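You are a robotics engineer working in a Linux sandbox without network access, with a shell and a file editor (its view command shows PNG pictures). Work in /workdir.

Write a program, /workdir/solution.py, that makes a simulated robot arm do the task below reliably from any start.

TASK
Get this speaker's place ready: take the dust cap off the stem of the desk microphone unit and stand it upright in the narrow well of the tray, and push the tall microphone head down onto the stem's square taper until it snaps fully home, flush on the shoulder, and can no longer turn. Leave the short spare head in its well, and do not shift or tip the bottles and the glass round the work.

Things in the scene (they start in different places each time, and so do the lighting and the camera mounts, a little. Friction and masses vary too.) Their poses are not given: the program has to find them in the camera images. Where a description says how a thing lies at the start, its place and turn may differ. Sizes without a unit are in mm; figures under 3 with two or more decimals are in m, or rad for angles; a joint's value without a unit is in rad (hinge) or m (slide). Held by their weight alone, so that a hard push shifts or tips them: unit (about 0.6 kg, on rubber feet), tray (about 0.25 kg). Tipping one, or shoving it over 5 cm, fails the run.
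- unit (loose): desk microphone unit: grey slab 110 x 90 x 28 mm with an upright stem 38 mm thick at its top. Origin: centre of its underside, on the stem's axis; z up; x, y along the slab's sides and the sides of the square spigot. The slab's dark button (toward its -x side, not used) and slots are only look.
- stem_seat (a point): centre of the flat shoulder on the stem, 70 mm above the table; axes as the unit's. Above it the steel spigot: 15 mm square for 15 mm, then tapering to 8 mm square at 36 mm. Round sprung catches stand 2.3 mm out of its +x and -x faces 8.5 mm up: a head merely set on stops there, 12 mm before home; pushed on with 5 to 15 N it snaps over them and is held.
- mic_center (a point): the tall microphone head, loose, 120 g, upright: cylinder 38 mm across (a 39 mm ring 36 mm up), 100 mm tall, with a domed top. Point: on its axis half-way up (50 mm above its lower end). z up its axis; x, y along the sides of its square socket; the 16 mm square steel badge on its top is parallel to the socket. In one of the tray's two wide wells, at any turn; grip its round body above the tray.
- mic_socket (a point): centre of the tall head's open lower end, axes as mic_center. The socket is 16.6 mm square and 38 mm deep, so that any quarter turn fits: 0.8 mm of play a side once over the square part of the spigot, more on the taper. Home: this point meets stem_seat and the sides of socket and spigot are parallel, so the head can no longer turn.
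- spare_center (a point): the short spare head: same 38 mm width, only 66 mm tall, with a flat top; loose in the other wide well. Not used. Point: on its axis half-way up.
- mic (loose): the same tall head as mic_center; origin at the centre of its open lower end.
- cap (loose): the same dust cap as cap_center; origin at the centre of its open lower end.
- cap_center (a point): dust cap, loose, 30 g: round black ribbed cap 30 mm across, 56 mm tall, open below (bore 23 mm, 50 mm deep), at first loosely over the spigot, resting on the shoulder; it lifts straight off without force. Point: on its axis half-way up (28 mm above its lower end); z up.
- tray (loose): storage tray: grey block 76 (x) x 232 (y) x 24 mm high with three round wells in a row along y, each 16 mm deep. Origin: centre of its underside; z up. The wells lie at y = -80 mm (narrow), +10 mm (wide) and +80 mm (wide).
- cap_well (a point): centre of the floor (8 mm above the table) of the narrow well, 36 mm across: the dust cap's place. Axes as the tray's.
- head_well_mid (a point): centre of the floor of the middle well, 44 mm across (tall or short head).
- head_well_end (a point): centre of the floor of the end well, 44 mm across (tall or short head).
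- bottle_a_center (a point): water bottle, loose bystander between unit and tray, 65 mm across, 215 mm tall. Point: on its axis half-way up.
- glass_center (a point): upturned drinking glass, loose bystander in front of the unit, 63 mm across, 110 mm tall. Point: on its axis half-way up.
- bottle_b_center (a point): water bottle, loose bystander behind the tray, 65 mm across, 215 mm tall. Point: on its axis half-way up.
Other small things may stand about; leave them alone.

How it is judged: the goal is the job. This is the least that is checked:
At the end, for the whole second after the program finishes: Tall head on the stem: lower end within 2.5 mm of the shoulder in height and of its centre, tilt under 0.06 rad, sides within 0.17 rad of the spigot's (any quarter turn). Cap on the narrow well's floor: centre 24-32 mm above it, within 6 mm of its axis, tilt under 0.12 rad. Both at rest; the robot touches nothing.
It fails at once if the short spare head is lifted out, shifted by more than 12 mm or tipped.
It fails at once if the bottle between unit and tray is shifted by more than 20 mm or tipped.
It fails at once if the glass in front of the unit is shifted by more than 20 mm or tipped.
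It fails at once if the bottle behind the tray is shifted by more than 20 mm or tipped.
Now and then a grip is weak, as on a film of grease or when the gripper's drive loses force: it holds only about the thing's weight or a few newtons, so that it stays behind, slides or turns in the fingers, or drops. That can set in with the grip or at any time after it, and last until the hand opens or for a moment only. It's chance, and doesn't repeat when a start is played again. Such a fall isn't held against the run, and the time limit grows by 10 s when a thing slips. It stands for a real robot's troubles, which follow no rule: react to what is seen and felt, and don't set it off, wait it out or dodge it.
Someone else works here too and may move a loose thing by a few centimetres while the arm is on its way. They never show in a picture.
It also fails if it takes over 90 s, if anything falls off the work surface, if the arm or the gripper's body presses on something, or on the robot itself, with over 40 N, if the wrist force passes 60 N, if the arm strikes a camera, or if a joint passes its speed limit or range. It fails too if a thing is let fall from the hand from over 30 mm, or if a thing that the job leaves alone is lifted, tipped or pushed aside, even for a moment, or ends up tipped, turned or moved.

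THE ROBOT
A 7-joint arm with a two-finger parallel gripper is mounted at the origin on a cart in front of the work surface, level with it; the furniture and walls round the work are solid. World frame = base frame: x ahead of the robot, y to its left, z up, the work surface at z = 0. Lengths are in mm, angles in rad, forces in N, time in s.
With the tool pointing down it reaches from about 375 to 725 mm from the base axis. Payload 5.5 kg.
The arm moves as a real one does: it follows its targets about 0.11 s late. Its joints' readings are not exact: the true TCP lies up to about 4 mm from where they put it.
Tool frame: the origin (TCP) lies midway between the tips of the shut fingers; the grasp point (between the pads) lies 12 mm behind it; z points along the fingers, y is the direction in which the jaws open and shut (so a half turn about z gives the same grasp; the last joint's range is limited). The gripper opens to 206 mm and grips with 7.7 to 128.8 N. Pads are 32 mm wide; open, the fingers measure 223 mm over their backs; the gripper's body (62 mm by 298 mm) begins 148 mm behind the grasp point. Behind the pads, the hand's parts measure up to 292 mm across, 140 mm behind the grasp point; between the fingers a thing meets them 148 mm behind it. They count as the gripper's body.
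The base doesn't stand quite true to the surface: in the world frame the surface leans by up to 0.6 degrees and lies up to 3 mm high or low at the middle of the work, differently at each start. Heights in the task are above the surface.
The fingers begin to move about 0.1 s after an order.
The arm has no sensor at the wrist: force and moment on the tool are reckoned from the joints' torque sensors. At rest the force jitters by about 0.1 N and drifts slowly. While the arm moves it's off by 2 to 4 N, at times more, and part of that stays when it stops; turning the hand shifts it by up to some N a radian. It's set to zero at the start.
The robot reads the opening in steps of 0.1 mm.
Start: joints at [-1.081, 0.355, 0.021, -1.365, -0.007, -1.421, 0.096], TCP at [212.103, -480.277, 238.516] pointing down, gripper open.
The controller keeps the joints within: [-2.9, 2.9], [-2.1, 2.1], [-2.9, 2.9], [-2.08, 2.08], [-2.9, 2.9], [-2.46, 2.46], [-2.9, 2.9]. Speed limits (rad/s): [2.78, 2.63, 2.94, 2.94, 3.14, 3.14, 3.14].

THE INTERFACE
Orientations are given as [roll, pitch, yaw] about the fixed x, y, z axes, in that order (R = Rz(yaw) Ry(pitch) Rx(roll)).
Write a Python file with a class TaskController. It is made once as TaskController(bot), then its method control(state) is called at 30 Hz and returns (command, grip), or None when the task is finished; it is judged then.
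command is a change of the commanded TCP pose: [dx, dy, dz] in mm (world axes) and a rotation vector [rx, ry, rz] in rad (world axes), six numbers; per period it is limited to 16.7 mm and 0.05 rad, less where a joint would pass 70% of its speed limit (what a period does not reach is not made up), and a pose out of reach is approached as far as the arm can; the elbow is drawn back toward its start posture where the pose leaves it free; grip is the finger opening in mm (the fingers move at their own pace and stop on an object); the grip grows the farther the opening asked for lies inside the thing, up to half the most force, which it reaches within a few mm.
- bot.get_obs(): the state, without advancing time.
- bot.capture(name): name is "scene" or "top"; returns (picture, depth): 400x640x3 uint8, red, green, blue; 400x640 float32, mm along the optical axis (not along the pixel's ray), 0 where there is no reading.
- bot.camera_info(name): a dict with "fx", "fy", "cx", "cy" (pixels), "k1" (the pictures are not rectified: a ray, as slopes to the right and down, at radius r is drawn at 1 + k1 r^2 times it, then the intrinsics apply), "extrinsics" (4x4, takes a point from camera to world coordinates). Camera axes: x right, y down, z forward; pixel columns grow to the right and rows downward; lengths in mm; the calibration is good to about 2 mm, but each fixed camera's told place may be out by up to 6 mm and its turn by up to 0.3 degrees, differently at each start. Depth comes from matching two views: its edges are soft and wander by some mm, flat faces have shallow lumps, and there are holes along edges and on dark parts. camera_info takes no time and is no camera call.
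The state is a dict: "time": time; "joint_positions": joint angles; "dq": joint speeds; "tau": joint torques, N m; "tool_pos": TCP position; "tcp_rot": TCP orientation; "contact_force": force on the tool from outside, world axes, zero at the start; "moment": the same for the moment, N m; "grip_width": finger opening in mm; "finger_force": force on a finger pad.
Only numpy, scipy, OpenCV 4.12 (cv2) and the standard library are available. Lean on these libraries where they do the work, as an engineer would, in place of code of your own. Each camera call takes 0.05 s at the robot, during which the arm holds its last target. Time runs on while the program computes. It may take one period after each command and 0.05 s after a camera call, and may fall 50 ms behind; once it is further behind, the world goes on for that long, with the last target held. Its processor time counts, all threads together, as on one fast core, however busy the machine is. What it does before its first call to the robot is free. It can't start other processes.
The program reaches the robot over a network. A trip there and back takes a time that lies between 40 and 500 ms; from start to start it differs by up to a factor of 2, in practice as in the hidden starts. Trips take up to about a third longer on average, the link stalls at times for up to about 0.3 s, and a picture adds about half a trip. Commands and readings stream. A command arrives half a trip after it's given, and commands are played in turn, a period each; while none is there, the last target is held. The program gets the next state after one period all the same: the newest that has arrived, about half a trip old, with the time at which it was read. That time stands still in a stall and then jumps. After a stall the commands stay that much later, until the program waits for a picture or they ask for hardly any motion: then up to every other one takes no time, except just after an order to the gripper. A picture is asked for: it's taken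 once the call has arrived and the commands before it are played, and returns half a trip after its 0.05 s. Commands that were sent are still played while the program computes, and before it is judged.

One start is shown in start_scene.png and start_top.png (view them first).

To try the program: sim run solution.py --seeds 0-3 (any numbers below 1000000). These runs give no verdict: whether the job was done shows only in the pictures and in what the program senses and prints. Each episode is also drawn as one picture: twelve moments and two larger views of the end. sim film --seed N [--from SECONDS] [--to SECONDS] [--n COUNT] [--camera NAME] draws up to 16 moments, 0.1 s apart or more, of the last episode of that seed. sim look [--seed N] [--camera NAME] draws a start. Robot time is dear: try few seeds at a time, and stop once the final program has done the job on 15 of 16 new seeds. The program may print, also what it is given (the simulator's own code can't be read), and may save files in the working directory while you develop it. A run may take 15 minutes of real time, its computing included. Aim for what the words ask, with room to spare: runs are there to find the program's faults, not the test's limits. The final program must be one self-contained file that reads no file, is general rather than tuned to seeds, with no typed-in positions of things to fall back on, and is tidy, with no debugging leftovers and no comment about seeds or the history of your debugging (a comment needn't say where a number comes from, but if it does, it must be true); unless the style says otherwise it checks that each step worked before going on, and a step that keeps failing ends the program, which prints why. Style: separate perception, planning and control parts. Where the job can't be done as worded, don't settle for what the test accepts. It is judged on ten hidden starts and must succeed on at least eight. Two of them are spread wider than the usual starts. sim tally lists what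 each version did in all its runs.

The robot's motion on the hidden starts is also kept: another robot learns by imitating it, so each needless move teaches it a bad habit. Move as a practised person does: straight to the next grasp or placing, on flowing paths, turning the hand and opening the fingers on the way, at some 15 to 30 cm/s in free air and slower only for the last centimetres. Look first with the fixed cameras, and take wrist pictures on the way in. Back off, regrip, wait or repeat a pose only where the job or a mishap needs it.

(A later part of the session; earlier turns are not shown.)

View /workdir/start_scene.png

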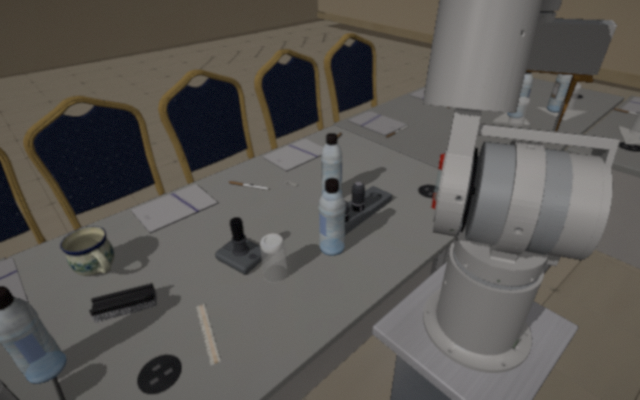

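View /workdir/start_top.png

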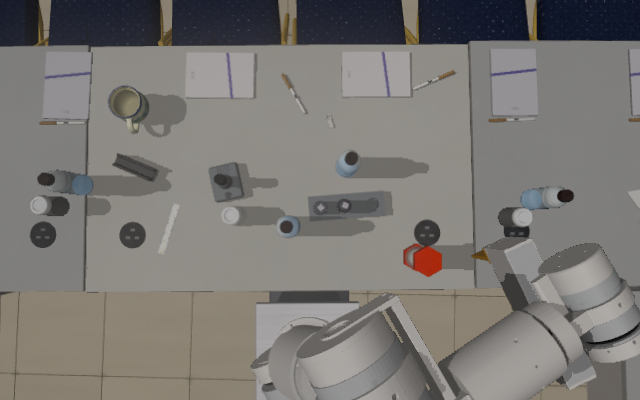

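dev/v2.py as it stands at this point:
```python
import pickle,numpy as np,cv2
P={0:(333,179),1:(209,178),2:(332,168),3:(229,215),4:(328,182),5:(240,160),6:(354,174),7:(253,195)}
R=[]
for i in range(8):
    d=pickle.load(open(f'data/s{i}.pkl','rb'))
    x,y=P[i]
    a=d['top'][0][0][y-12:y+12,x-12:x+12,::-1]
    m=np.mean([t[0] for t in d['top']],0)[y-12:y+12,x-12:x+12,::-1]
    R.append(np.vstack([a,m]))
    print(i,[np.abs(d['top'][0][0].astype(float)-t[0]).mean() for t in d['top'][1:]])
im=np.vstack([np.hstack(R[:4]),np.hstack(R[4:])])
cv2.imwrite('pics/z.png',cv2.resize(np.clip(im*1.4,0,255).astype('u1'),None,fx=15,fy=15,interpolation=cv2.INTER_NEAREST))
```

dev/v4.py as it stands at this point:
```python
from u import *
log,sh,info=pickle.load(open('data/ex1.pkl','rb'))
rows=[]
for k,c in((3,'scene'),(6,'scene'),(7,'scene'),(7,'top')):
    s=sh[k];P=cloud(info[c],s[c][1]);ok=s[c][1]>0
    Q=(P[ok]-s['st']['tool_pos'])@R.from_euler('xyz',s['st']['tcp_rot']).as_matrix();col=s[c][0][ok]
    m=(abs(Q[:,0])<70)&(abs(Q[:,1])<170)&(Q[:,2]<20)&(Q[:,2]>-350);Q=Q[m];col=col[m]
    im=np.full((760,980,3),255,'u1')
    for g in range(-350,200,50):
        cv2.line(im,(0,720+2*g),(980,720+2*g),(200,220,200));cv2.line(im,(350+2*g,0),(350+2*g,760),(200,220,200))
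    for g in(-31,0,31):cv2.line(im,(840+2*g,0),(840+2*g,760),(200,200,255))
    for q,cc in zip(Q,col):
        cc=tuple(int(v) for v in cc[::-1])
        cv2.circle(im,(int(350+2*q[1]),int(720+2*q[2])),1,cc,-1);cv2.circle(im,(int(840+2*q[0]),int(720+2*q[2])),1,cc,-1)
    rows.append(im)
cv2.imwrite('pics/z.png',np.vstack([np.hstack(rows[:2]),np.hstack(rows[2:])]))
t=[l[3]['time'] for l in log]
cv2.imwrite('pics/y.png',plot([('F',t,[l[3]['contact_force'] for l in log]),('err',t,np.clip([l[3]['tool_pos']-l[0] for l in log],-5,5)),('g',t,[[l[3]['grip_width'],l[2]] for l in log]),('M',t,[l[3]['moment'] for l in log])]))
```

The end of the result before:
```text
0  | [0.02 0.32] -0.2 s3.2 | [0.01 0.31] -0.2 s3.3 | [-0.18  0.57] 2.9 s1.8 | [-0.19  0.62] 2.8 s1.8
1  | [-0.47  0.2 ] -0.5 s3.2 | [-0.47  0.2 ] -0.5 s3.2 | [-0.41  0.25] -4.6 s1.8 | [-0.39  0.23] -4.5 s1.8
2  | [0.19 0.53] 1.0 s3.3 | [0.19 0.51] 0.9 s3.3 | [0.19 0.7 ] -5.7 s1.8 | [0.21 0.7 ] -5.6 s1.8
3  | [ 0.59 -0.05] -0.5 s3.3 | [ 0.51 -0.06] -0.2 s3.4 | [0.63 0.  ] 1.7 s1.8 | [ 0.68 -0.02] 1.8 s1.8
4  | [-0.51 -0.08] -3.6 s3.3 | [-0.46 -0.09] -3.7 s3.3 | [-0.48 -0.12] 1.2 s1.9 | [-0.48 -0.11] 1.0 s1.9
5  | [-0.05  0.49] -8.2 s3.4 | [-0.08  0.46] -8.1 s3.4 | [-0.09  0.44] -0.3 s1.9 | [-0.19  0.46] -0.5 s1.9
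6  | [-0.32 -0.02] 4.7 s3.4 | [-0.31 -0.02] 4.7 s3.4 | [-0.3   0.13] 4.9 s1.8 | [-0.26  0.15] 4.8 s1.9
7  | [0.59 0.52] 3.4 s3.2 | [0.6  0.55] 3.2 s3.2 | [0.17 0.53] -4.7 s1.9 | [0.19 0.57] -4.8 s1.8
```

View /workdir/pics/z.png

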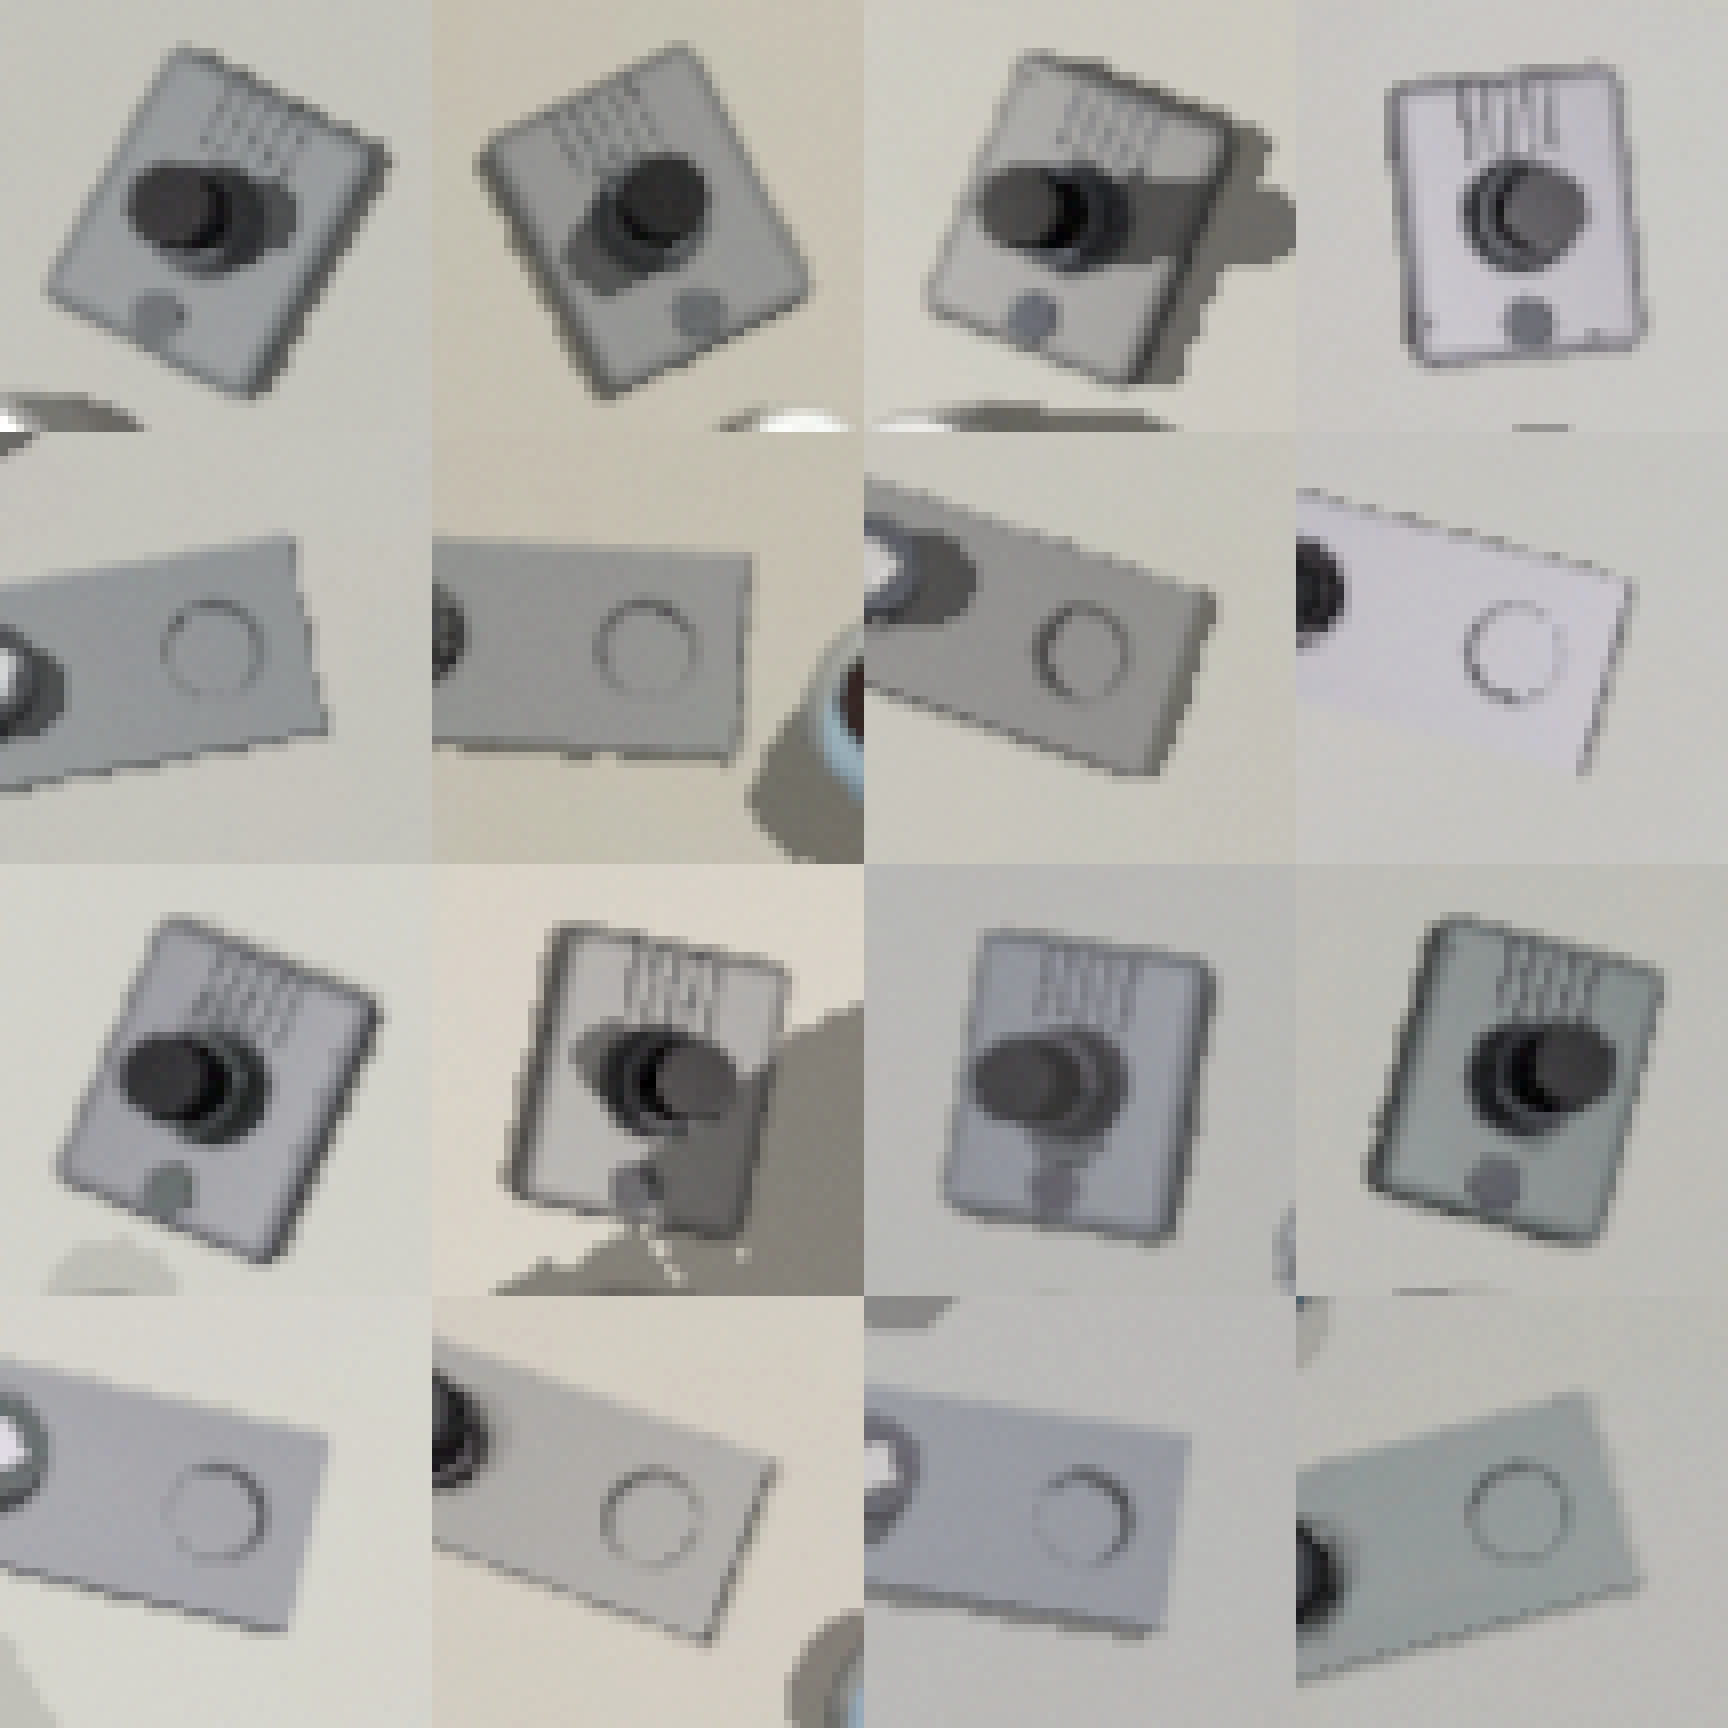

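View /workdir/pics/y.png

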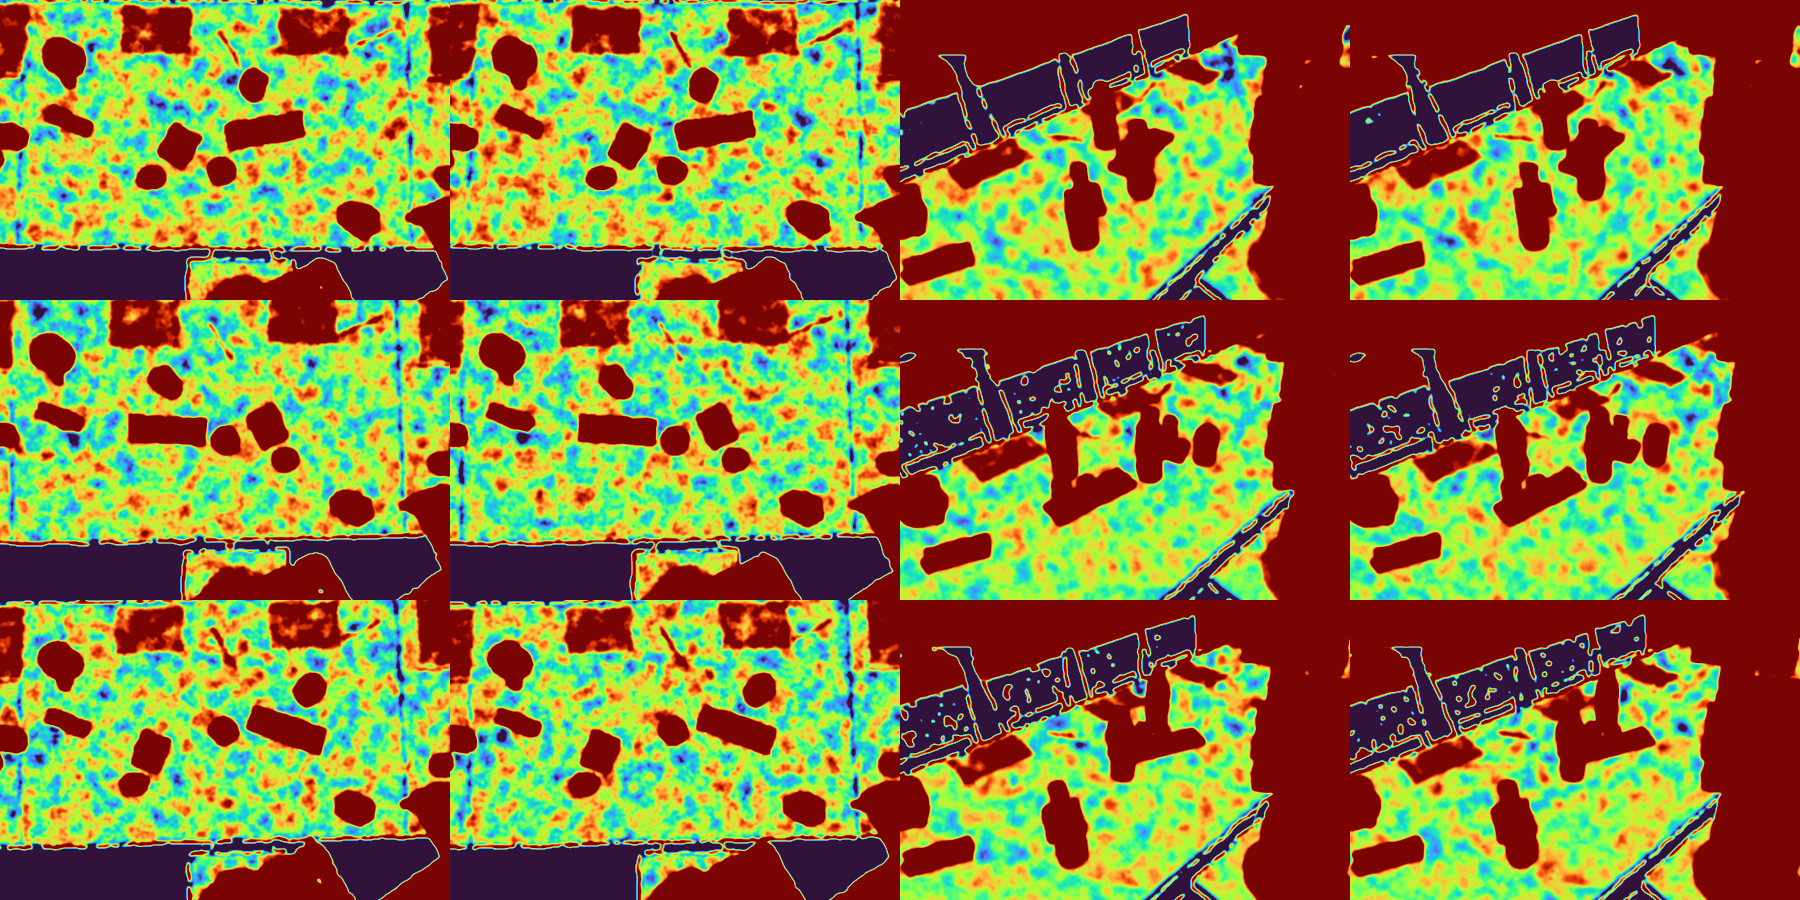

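```bash
cd /workdir; cat > dev/p1_head.py <<'E'
"""Move the dust cap to the tray and snap the tall microphone head onto its stem.

Three parts: perception (where things are), planning (grasps and paths), control
(motion and the order of the job).  All of them work in the table frame: z = 0 on the
work surface, x and y as the top camera sees them.  Lengths in mm, angles in rad.
"""
from collections import deque, namedtuple

import cv2
import numpy as np
from scipy import ndimage, optimize
from scipy.spatial.transform import Rotation, Slerp

cv2.setNumThreads(1)

DT = 1 / 30
UP = np.array([0.0, 0.0, 1.0])

# The parts, from the task's description.
SEAT_Z, SPIGOT_LENGTH = 70.0, 36.0
WELL_FLOOR_Z, TRAY_TOP_Z = 8.0, 24.0
CAP_WELL, HEAD_WELLS = (0.0, -80.0), ((0.0, 10.0), (0.0, 80.0))
BADGE_SIDE = 16.0

# The hand, in the tool frame.
BODY_HALF, BODY_Z = (31.0, 149.0), (-281.0, -169.0)
PAD_HALF, FINGER_THICKNESS = 16.0, 9.0


def pose(xyz=(0, 0, 0), rotvec=(0, 0, 0)):
    matrix = np.eye(4)
    matrix[:3, :3] = Rotation.from_rotvec(rotvec).as_matrix()
    matrix[:3, 3] = xyz
    return matrix


def flat_pose(xy, z=0.0, yaw=0.0):
    return pose((xy[0], xy[1], z), (0, 0, yaw))


def apply(matrix, points):
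    return np.asarray(points) @ matrix[:3, :3].T + matrix[:3, 3]


def shifted(matrix, offset):
    return pose(offset) @ matrix


def yaw_of(matrix):
    return np.arctan2(matrix[1, 0], matrix[0, 0])


def wrap(angle, period=2 * np.pi):
    return (angle + period / 2) % period - period / 2


def gap(a, b):
    """Distance between two poses along the table."""
    return np.linalg.norm(a[:2, 3] - b[:2, 3])


class Failure(Exception):
    """The job cannot go on."""


E
cat > dev/p2_perc.py <<'E'
# ----------------------------------------------------------------------------------
# Perception
# ----------------------------------------------------------------------------------

class Camera:
    """Lens model and pose (camera to table frame) of one fixed camera."""

    def __init__(self, info, bias):
        self.focal = np.array([info["fx"], info["fy"]])
        self.centre = np.array([info["cx"], info["cy"]])
        self.k1 = info["k1"]
        self.pose = np.array(info["extrinsics"], float)
        self.bias = bias  # error that no number of pixels averages out
        drawn = ((np.dstack(np.mgrid[:400, :640][::-1]) - self.centre) / self.focal).astype("f4")
        drawn_r2 = drawn[..., 0] ** 2 + drawn[..., 1] ** 2
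        scale = 1.0
        for _ in range(3):
            scale = 1 / (1 + np.float32(self.k1) * drawn_r2 * scale * scale)
        self.rays = np.dstack([drawn * scale[..., None], np.ones_like(scale)])

    def project(self, points):
        """Pixels and depths of table-frame points."""
        local = (points - self.pose[:3, 3]) @ self.pose[:3, :3]
        slope = local[..., :2] / local[..., 2:]
        slope = slope * (1 + self.k1 * (slope ** 2).sum(-1, keepdims=True))
        return slope * self.focal + self.centre, local[..., 2]


def sample(image, pixels, interpolation=cv2.INTER_NEAREST):
    """Image values at an array of pixels; zero outside the image."""
    grid = pixels.astype("f4").reshape(len(pixels), -1, 2)
    values = cv2.remap(image, grid, None, interpolation)
    return values.reshape(pixels.shape[:-1] + image.shape[2:])


class View:
    """One picture with its depth."""

    def __init__(self, camera, picture, depth):
        self.camera, self.depth = camera, depth
        self.colour = picture.astype("f4")
        self.nearest = cv2.erode(np.where(depth > 0, depth, np.float32(1e4)), np.ones((5, 5)))
        self.local = camera.rays * depth[..., None]

    def cloud(self):
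        return cv2.transform(self.local, self.camera.pose[:3])

    def points_at(self, pixels):
        """Table-frame points read at the pixels, and which of them are valid."""
        local = sample(self.local, pixels)
        return apply(self.camera.pose, local), local[..., 2] > 0

    def occupancy(self, points, tolerance):
        """+1 where a surface is seen at a point, -1 where the view passes through, else 0."""
        pixels, depth = self.camera.project(points)
        seen = sample(self.depth, pixels)
        beyond = np.where(seen > 0, seen - depth, -np.inf)
        return (abs(beyond) < tolerance).astype("f4") - (beyond >= tolerance)


def surface_pose(view):
    """Pose of the work surface in the frame that the view's camera is given in."""
    points = view.cloud()[::3, ::3][view.depth[::3, ::3] > 0].astype(float)
    reach = np.hypot(points[:, 0], points[:, 1])
    points = points[(points[:, 0] > 250) & (reach < 800) & (abs(points[:, 2]) < 20)]
    design = np.c_[points[:, :2], np.ones(len(points))]
    inlier = np.ones(len(points), bool)
    for _ in range(5):
        plane = np.linalg.lstsq(design[inlier], points[inlier, 2], rcond=None)[0]
        error = points[:, 2] - design @ plane
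        inlier = abs(error) < 2.5 * error[inlier].std()
    return pose((0, 0, plane[2]), (plane[1], -plane[0], 0))


Part = namedtuple("Part", "corners points normals")  # convex piece with samples of its faces


def block(half_x, half_y, z0, z1, inset=8.0):
    centre, half = np.array([0, 0, (z0 + z1) / 2]), np.array([half_x, half_y, (z1 - z0) / 2])
    corners = centre + half * (np.indices((2, 2, 2)).reshape(3, -1).T * 2 - 1)
    points, normals = [], []
    for normal in np.r_[np.eye(3), -np.eye(3)]:
        inner = np.maximum(half - inset, 0) * (normal == 0)
        axes = [np.linspace(-h, h, int(h / 4) + 1) for h in inner]
        face = np.stack(np.meshgrid(*axes), -1).reshape(-1, 3) + centre + normal * half
        points.append(face)
        normals.append(np.tile(normal, (len(face), 1)))
    return Part(corners, np.vstack(points), np.vstack(normals))


def round_part(*rings):
    """Body of revolution through (radius, z) rings; its wall spans the first two."""
    angles = np.linspace(0, 2 * np.pi, 24, endpoint=False)
    radial = np.c_[np.cos(angles), np.sin(angles), 0 * angles]
    corners = np.vstack([radial * r + UP * z for r, z in rings])
    (r0, z0), (r1, z1) = rings[:2]
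    shares = np.arange(8, z1 - z0 - 6, 8) / (z1 - z0)
    points = [radial[::2] * (r0 + s * (r1 - r0)) + UP * (z0 + s * (z1 - z0)) for s in shares]
    normals = [radial[::2]] * len(shares) + [np.tile(UP, (4, 1))]
    points.append(radial[::6] * rings[-1][0] / 3 + UP * rings[-1][1])
    return Part(corners, np.vstack(points), np.vstack(normals))


def outline(part):
    """Only the top outline of a part, without faces."""
    top = part.corners[part.corners[:, 2] == part.corners[:, 2].max()]
    return Part(top, np.empty((0, 3)), np.empty((0, 3)))


def placed(parts, at):
    return [Part(apply(at, p.corners), apply(at, p.points), p.normals @ at[:3, :3].T)
            for p in parts]


Thing = namedtuple("Thing", "name diameter length parts")
Slab = namedtuple("Slab", "name half height parts")

CAP = Thing("cap", 30.0, 56.0, [round_part((15, 0), (15, 56))])
HEAD = Thing("head", 38.0, 100.0, [round_part((19, 0), (19, 88), (16, 96), (11, 100))])
UNIT = Slab("unit", (55.0, 45.0), 28.0,
            [block(55, 45, 4, 26), round_part((20, 28), (19, SEAT_Z))])
_TRAY_BLOCK = block(38, 116, 0, TRAY_TOP_Z)
TRAY = Slab("tray", (38.0, 116.0), TRAY_TOP_Z,
            [outline(_TRAY_BLOCK), _TRAY_BLOCK._replace(corners=np.empty((0, 3)))])
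HAND_BODY = [block(*BODY_HALF, *BODY_Z, inset=12)]


def match_outline(view, part, reach):
    """Pair points of a part's silhouette with colour edges within `reach` pixels.

    Returns the points, the image normals and the edges' offsets along those normals.
    """
    camera = view.camera
    flat = camera.project(part.corners)[0]
    hull = cv2.convexHull(flat.astype("f4"), returnPoints=False).ravel()
    hull = np.r_[hull, hull[0]]
    sides = np.diff(flat[hull], axis=0)
    lengths = np.linalg.norm(sides, axis=1)
    along = np.r_[0, np.cumsum(lengths)]
    stations = np.arange(0.7, along[-1], 1.5)
    side = np.searchsorted(along, stations) - 1
    points = np.stack([np.interp(stations, along, c) for c in part.corners[hull].T], -1)
    normals = sides[side] @ [[0, -1], [1, 0]] / lengths[side, None]
    pixels, depth = camera.project(points)

    step = 0.5
    offsets = np.arange(-reach - 1, reach + 1.01, step)
    rays = pixels[:, None] + offsets[:, None] * normals[:, None]
    profile = sample(view.colour, rays, cv2.INTER_LINEAR)
    slope = np.linalg.norm(profile[:, 2:] - profile[:, :-2], axis=-1)
    left, mid, right = slope[:, :-2], slope[:, 1:-1], slope[:, 2:]
    offsets = offsets[2:-2]
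    merit = np.sqrt(mid) * (mid > np.maximum(left, 5)) * (mid >= right)
    merit = merit * np.exp(-2 * (offsets / reach) ** 2)
    best = np.arange(len(points)), merit.argmax(1)
    bend = np.minimum(left[best] - 2 * mid[best] + right[best], -1e-6)
    found = offsets[best[1]] + step / 2 * (left[best] - right[best]) / bend
    good = (merit[best] > 0) & (sample(view.nearest, pixels) > depth - 35)
    return points[good], normals[good], found[good]


def fit_model(view, parts, start, spread):
    """Refine a model's pose on a view's colour edges and depth.

    `spread` is the doubt in `start`: three shifts and three turns about its origin, in
    table axes.  Returns the change in those terms and its covariance.
    """
    camera, prior = view.camera, np.diag(1 / np.maximum(spread, 1e-5) ** 2)
    change = np.zeros(6)
    for reach in (4, 3, 2, 2, 1.5, 1.5):
        at = changed(start, change)
        directions, anchors, errors, weights = [], [], [], []
        for part in placed(parts, at):
            if len(part.corners):
                points, normals, found = match_outline(view, part, reach)
                moved = camera.project(points[:, None] + np.eye(3))[0]
                rate = moved - camera.project(points)[0][:, None]
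                directions.append(np.einsum("nij,nj->ni", rate, normals))
                anchors.append(points)
                errors.append(found)
                weights.append(1 / (1 + (found / (0.3 * reach)) ** 2) ** 2 / 1.2 ** 2)
            sight = camera.pose[:3, 3] - part.points
            facing = (sight * part.normals).sum(1) > 0.35 * np.linalg.norm(sight, axis=1)
            if facing.any():
                points, normals = part.points[facing], part.normals[facing]
                seen, valid = view.points_at(camera.project(points)[0])
                error = ((seen - points) * normals).sum(1)
                valid &= np.linalg.norm(seen - points, axis=1) < 6 * reach
                directions.append(normals)
                anchors.append(points)
                errors.append(error)
                weights.append(valid / (1 + (error / (3 * reach)) ** 2) ** 2 / 7.0 ** 2)
        direction, error, weight = (np.concatenate(x) for x in (directions, errors, weights))
        jacobian = np.c_[direction, np.cross(np.vstack(anchors) - at[:3, 3], direction)]
        covariance = np.linalg.inv(jacobian.T * weight @ jacobian + prior)
        change = change + covariance @ (jacobian.T @ (weight * error) - prior @ change)
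    return change, covariance


def changed(start, change):
    result = pose(rotvec=change[3:]) @ start
    result[:3, 3] = start[:3, 3] + change[:3]
    return result


def search_slab(views, slab, centre, reach, yaws, cell):
    """Best place for a slab's top face in a window, by template matching on depth.

    Returns the pose and the share of the face and its rim that is seen to agree.
    """
    pad = int((np.hypot(*slab.half) + 14) / cell)
    xs, ys = (c + cell * np.arange(-int(r / cell) - pad, int(r / cell) + pad + 1)
              for c, r in zip(centre, reach))
    grid = np.stack(np.meshgrid(xs, ys, [slab.height], indexing="ij"), -1)[:, :, 0]
    evidence = np.clip(sum(view.occupancy(grid, 12) for view in views), -1, 1)
    dx, dy = cell * np.mgrid[-pad:pad + 1, -pad:pad + 1]
    best = -np.inf, None
    for yaw in yaws:
        c, s = np.cos(yaw), np.sin(yaw)
        outside = np.maximum(abs(c * dx + s * dy) - slab.half[0],
                             abs(c * dy - s * dx) - slab.half[1])
        template = np.clip(-outside / cell, -1, 1) * (outside < 14)
        template = np.where(outside < -14, 0.3, template)
        template = (template / abs(template).sum()).astype("f4")
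        score = cv2.matchTemplate(evidence, template, cv2.TM_CCORR)
        i, j = np.unravel_index(score.argmax(), score.shape)
        if score[i, j] > best[0]:
            best = score[i, j], flat_pose((xs[i + pad], ys[j + pad]), yaw=yaw)
    return best[1], best[0]


def read_badge(view, top):
    """Pose of the bright square on a head whose top is near the point `top`, or None."""
    offsets = np.dstack(np.mgrid[-16:17, -16:17, :1][..., 0])
    grey = view.colour.mean(2)
    patch = sample(grey, view.camera.project(top + offsets)[0], cv2.INTER_LINEAR)
    contrast = ndimage.uniform_filter(patch, 11) - ndimage.uniform_filter(patch, 25)
    top = top + offsets[np.unravel_index(contrast.argmax(), patch.shape)]

    centre, *ends = view.camera.project(top + np.r_[[[0, 0, 0]], np.eye(3)[:2]])[0]
    pixels = np.round(centre) + np.mgrid[-7:8, -7:8].reshape(2, -1).T
    local = (pixels - centre) @ np.linalg.inv(np.array(ends) - centre)
    near = np.linalg.norm(local, axis=1) < 14.5
    local, values = local[near], sample(grey, pixels[near])

    def misfit(p):
        x, y, yaw, blur = p
        turned = (local - (x, y)) @ flat_pose((0, 0), yaw=yaw)[:2, :2]
        cover = np.prod(0.5 + 0.5 * np.tanh((BADGE_SIDE / 2 - abs(turned)) / blur), axis=1)
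        design = np.c_[cover, np.ones(len(local)), local * (1 - cover[:, None])]
        return design @ np.linalg.lstsq(design, values, rcond=None)[0] - values

    yaw = min(np.arange(6) * np.pi / 12, key=lambda a: misfit((0, 0, a, 1.6)).std())
    fit = optimize.least_squares(misfit, (0, 0, yaw, 1.6), method="lm", xtol=1e-3)
    if fit.fun.std() > 0.3 * values.std():
        return None
    return flat_pose(top[:2] + fit.x[:2], top[2], fit.x[2])


E
cat > dev/t1.py <<'E'
import time,pickle
exec(open('dev/p1_head.py').read()+open('dev/p2_perc.py').read())
np.set_printoptions(precision=2,suppress=True,linewidth=200)
def draw(view,parts,at,r=45,k=5):
    c=view.camera.project(at[:3,3]+[0,0,30])[0];x,y=(c-r).astype(int)
    im=cv2.warpAffine(np.clip(view.colour[...,::-1]*1.3,0,255).astype('u1'),np.array([[k,0,-k*x],[0,k,-k*y]],float),(2*r*k,2*r*k),flags=cv2.INTER_CUBIC)
    for p in placed(parts,at):
        if len(p.corners):
            h=cv2.convexHull(((view.camera.project(p.corners)[0]-(x,y))*k*16).astype('i4'));cv2.polylines(im,[h],1,(0,0,255),1,cv2.LINE_AA,4)
    return im
FL=np.array([8,8,0,0,0,.1])
def setup(ti,si,t,s):
    V=[];L=[]
    for info,pic in((ti,t),(si,s)):
        c=Camera(info,1);v=View(c,*pic);l=surface_pose(v);c.pose=np.linalg.inv(l)@c.pose;V.append(v);L.append(l)
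    top,sc=V;out={}
    for slab in(TRAY,UNIT):
        p,score=search_slab([top],slab,(530,0),(220,480),np.arange(0,np.pi,.13),6)
        p,score=search_slab([top],slab,p[:2,3],(9,9),yaw_of(p)+np.arange(-.1,.11,.033),3)
        parts=slab.parts+(placed(CAP.parts,pose((0,0,70))) if slab is UNIT else [])
        ch,cov=fit_model(top,parts,p,FL);p=changed(p,ch);out[slab.name]=p,parts
        print('  ',slab.name,'%.2f'%score,p[:2,3],'%.1f'%np.degrees(yaw_of(p)),ch[:2],'%.1f'%np.degrees(ch[5]),np.sqrt(np.diag(cov))[:2])
    mid=pose((out['tray'][0][:3,3]+out['unit'][0][:3,3])/2)
    parts=sum([placed(q,np.linalg.inv(mid)@p) for p,q in out.values()],[])
    for it in range(2):
        ch,cov=fit_model(sc,parts,mid,np.array([8,8,0,0,0,.006]));sc.camera.pose=mid@np.linalg.inv(changed(mid,ch))@sc.camera.pose
        print('   reg',ch[:2],np.degrees(ch[5]).round(2))
    for n,(p,q) in out.items():
        ch,cov=fit_model(sc,q,p,FL);print('   scene',n,ch[:2],np.degrees(ch[5]).round(2),np.sqrt(np.diag(cov))[:2])
    return top,sc,out,L
if __name__=='__main__':
  rows=[]
  for i in range(8):
    d=pickle.load(open(f'data/s{i}.pkl','rb'));t0=time.process_time();print(i)
    top,sc,out,L=setup(d['top_info'],d['scene_info'],d['top'][0],d['scene'][0])
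    T=out['tray'][0]
    for y in(-80,-10,10,80):
        for z in(74,108):
            X=apply(T,[0,y,z])
            if abs(y)!=10 or 1:
                if top.occupancy(X+np.array([[a,b,0] for a in(-4,0,4) for b in(-4,0,4)]),10).mean()>.7:
                    b=read_badge(top,X)
                    if b is not None: print('   badge',y,z,apply(np.linalg.inv(T),b[:3,3])[:2],np.degrees(yaw_of(b)).round(1))
    print('   t',time.process_time()-t0)
    rows.append(np.hstack([draw(v,q,p) for v in(top,sc) for p,q in out.values()]))
  cv2.imwrite('pics/z.png',np.vstack(rows[:4]));cv2.imwrite('pics/y.png',np.vstack(rows[4:]))
E
OPENBLAS_NUM_THREADS=1 python3 dev/t1.py
```

View /workdir/pics/z.png

```text
0
   tray 0.86 [549.68 -70.41] 10.1 [-1.32 -1.41] 0.8 [0.52 0.83]
   unit 0.87 [500.64 191.01] 152.0 [-2.36 -0.99] 1.2 [0.7  0.71]
   reg [-9.22 -0.5 ] 0.09
   reg [-1.66 -0.84] 0.09
   scene tray [-0.63  0.81] 1.04 [1.06 1.15]
   scene unit [ 0.55 -0.6 ] -0.35 [1.03 0.73]
   badge 10 108 [-0.6   9.84] 74.4
   badge 80 74 [-0.01 80.42] 18.1
   t 0.2933404399999999
1
   tray 0.83 [519.48 203.  ] 175.7 [-1.52 -4.  ] 0.8 [0.46 0.93]
   unit 0.88 [523.33 -96.  ] 25.8 [-0.67 -0.  ] -0.1 [0.59 0.68]
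   reg [ 6.28 -3.88] 0.02
   reg [ 0.15 -0.16] 0.04
   scene tray [-0.04  0.51] 0.01 [0.48 0.78]
   scene unit [ 1.35 -3.  ] -1.52 [1.11 1.19]
   badge -80 108 [  0.63 -81.7 ] 20.2
   badge -10 74 [ -0.14 -12.32] 39.4
   t 0.262096541
2
   tray 0.83 [ 534.16 -149.09] 158.5 [1.16 0.91] 0.3 [0.65 0.76]
   unit 0.85 [479.79 270.72] 157.0 [0.79 0.72] 0.6 [0.69 0.64]
   reg [-7.4   4.49] 0.12
   reg [-0.49  0.57] 0.17
   scene tray [0.13 0.78] 0.48 [0.92 1.54]
   scene unit [-0.13 -0.02] -0.16 [1.04 0.65]
   badge -80 108 [  0.19 -80.01] 58.1
   badge -10 74 [-0.98 -9.81] 42.7
   t 0.22144383099999998
3
   tray 0.85 [423.51 225.24] 165.3 [ 1.51 -2.76] -0.4 [0.66 0.91]
   unit 0.86 [ 446.64 -166.01] 4.5 [ 0.64 -1.01] 0.9 [0.67 0.61]
   reg [-1.57  7.77] 0.1
   reg [0.15 1.3 ] -0.01
   scene tray [-0.45 -0.34] -0.81 [0.46 0.96]
   scene unit [1.11 0.16] -0.79 [0.8  0.83]
   badge -80 74 [  0.97 -79.01] -5.0
   badge -10 108 [ 2.11 -8.81] 37.7
   t 0.24947389099999984
4
   tray 0.84 [ 520.26 -146.89] 164.7 [-0.74 -2.89] 0.9 [0.47 0.68]
   unit 0.87 [491.8  233.02] 155.8 [ 0.8  -0.98] -0.6 [0.59 0.57]
   reg [ 5.92 -0.99] 0.33
   reg [-0.08  0.16] 0.1
   scene tray [-0.51 -2.02] 0.41 [0.69 1.02]
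   scene unit [-0.11  0.16] 0.19 [0.89 0.6 ]
   badge -80 108 [  0.5  -79.51] 63.5
   badge -10 74 [ 0.63 -9.49] 25.9
   t 0.20519056000000013
5
   tray 0.84 [596.56 189.7 ] 159.0 [-2.44 -2.3 ] 0.7 [0.61 0.84]
   unit 0.85 [ 401.88 -231.93] 167.7 [ 0.88 -3.93] 0.2 [0.62 0.73]
   reg [ 4.83 -0.63] 0.33
   reg [0.5 0.4] 0.1
   scene tray [-0.05 -0.16] 0.11 [0.61 0.92]
   scene unit [0.21 0.26] 0.7 [0.86 0.98]
   badge -80 74 [ -0.53 -78.97] -7.3
   badge -10 108 [-1.5 -9.1] 49.4
   t 0.21764882100000005
6
   tray 0.83 [ 537.47 -224.63] 172.4 [1.47 0.37] -0.7 [0.48 1.02]
   unit 0.86 [414.87 261.95] 173.1 [-1.13 -2.05] -1.9 [0.73 0.63]
   reg [3.6  3.95] 0.02
   reg [0.32 1.34] -0.08
   scene tray [ 0.05 -0.7 ] 0.29 [0.72 1.09]
   scene unit [0.07 0.45] 0.33 [0.75 0.51]
   badge -80 108 [  0.74 -78.5 ] 5.6
   badge -10 74 [-0.4  -8.79] 16.4
   t 0.21770372899999968
7
   tray 0.86 [483.39 124.82] 14.9 [-1.61 -1.18] 0.1 [0.55 0.73]
   unit 0.87 [ 499.41 -262.81] 164.4 [-0.59 -1.81] -1.3 [0.6  0.58]
   reg [-3.97 -1.33] -0.03
   reg [-0.69 -0.07] -0.15
   scene tray [-0.06  0.82] -0.04 [0.52 0.74]
   scene unit [ 1.62 -3.58] -1.73 [1.17 1.17]
   badge 10 108 [-0.11 10.41] 9.8
   badge 80 74 [ 0.52 80.28] 56.1
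   t 0.22375001100000036
```

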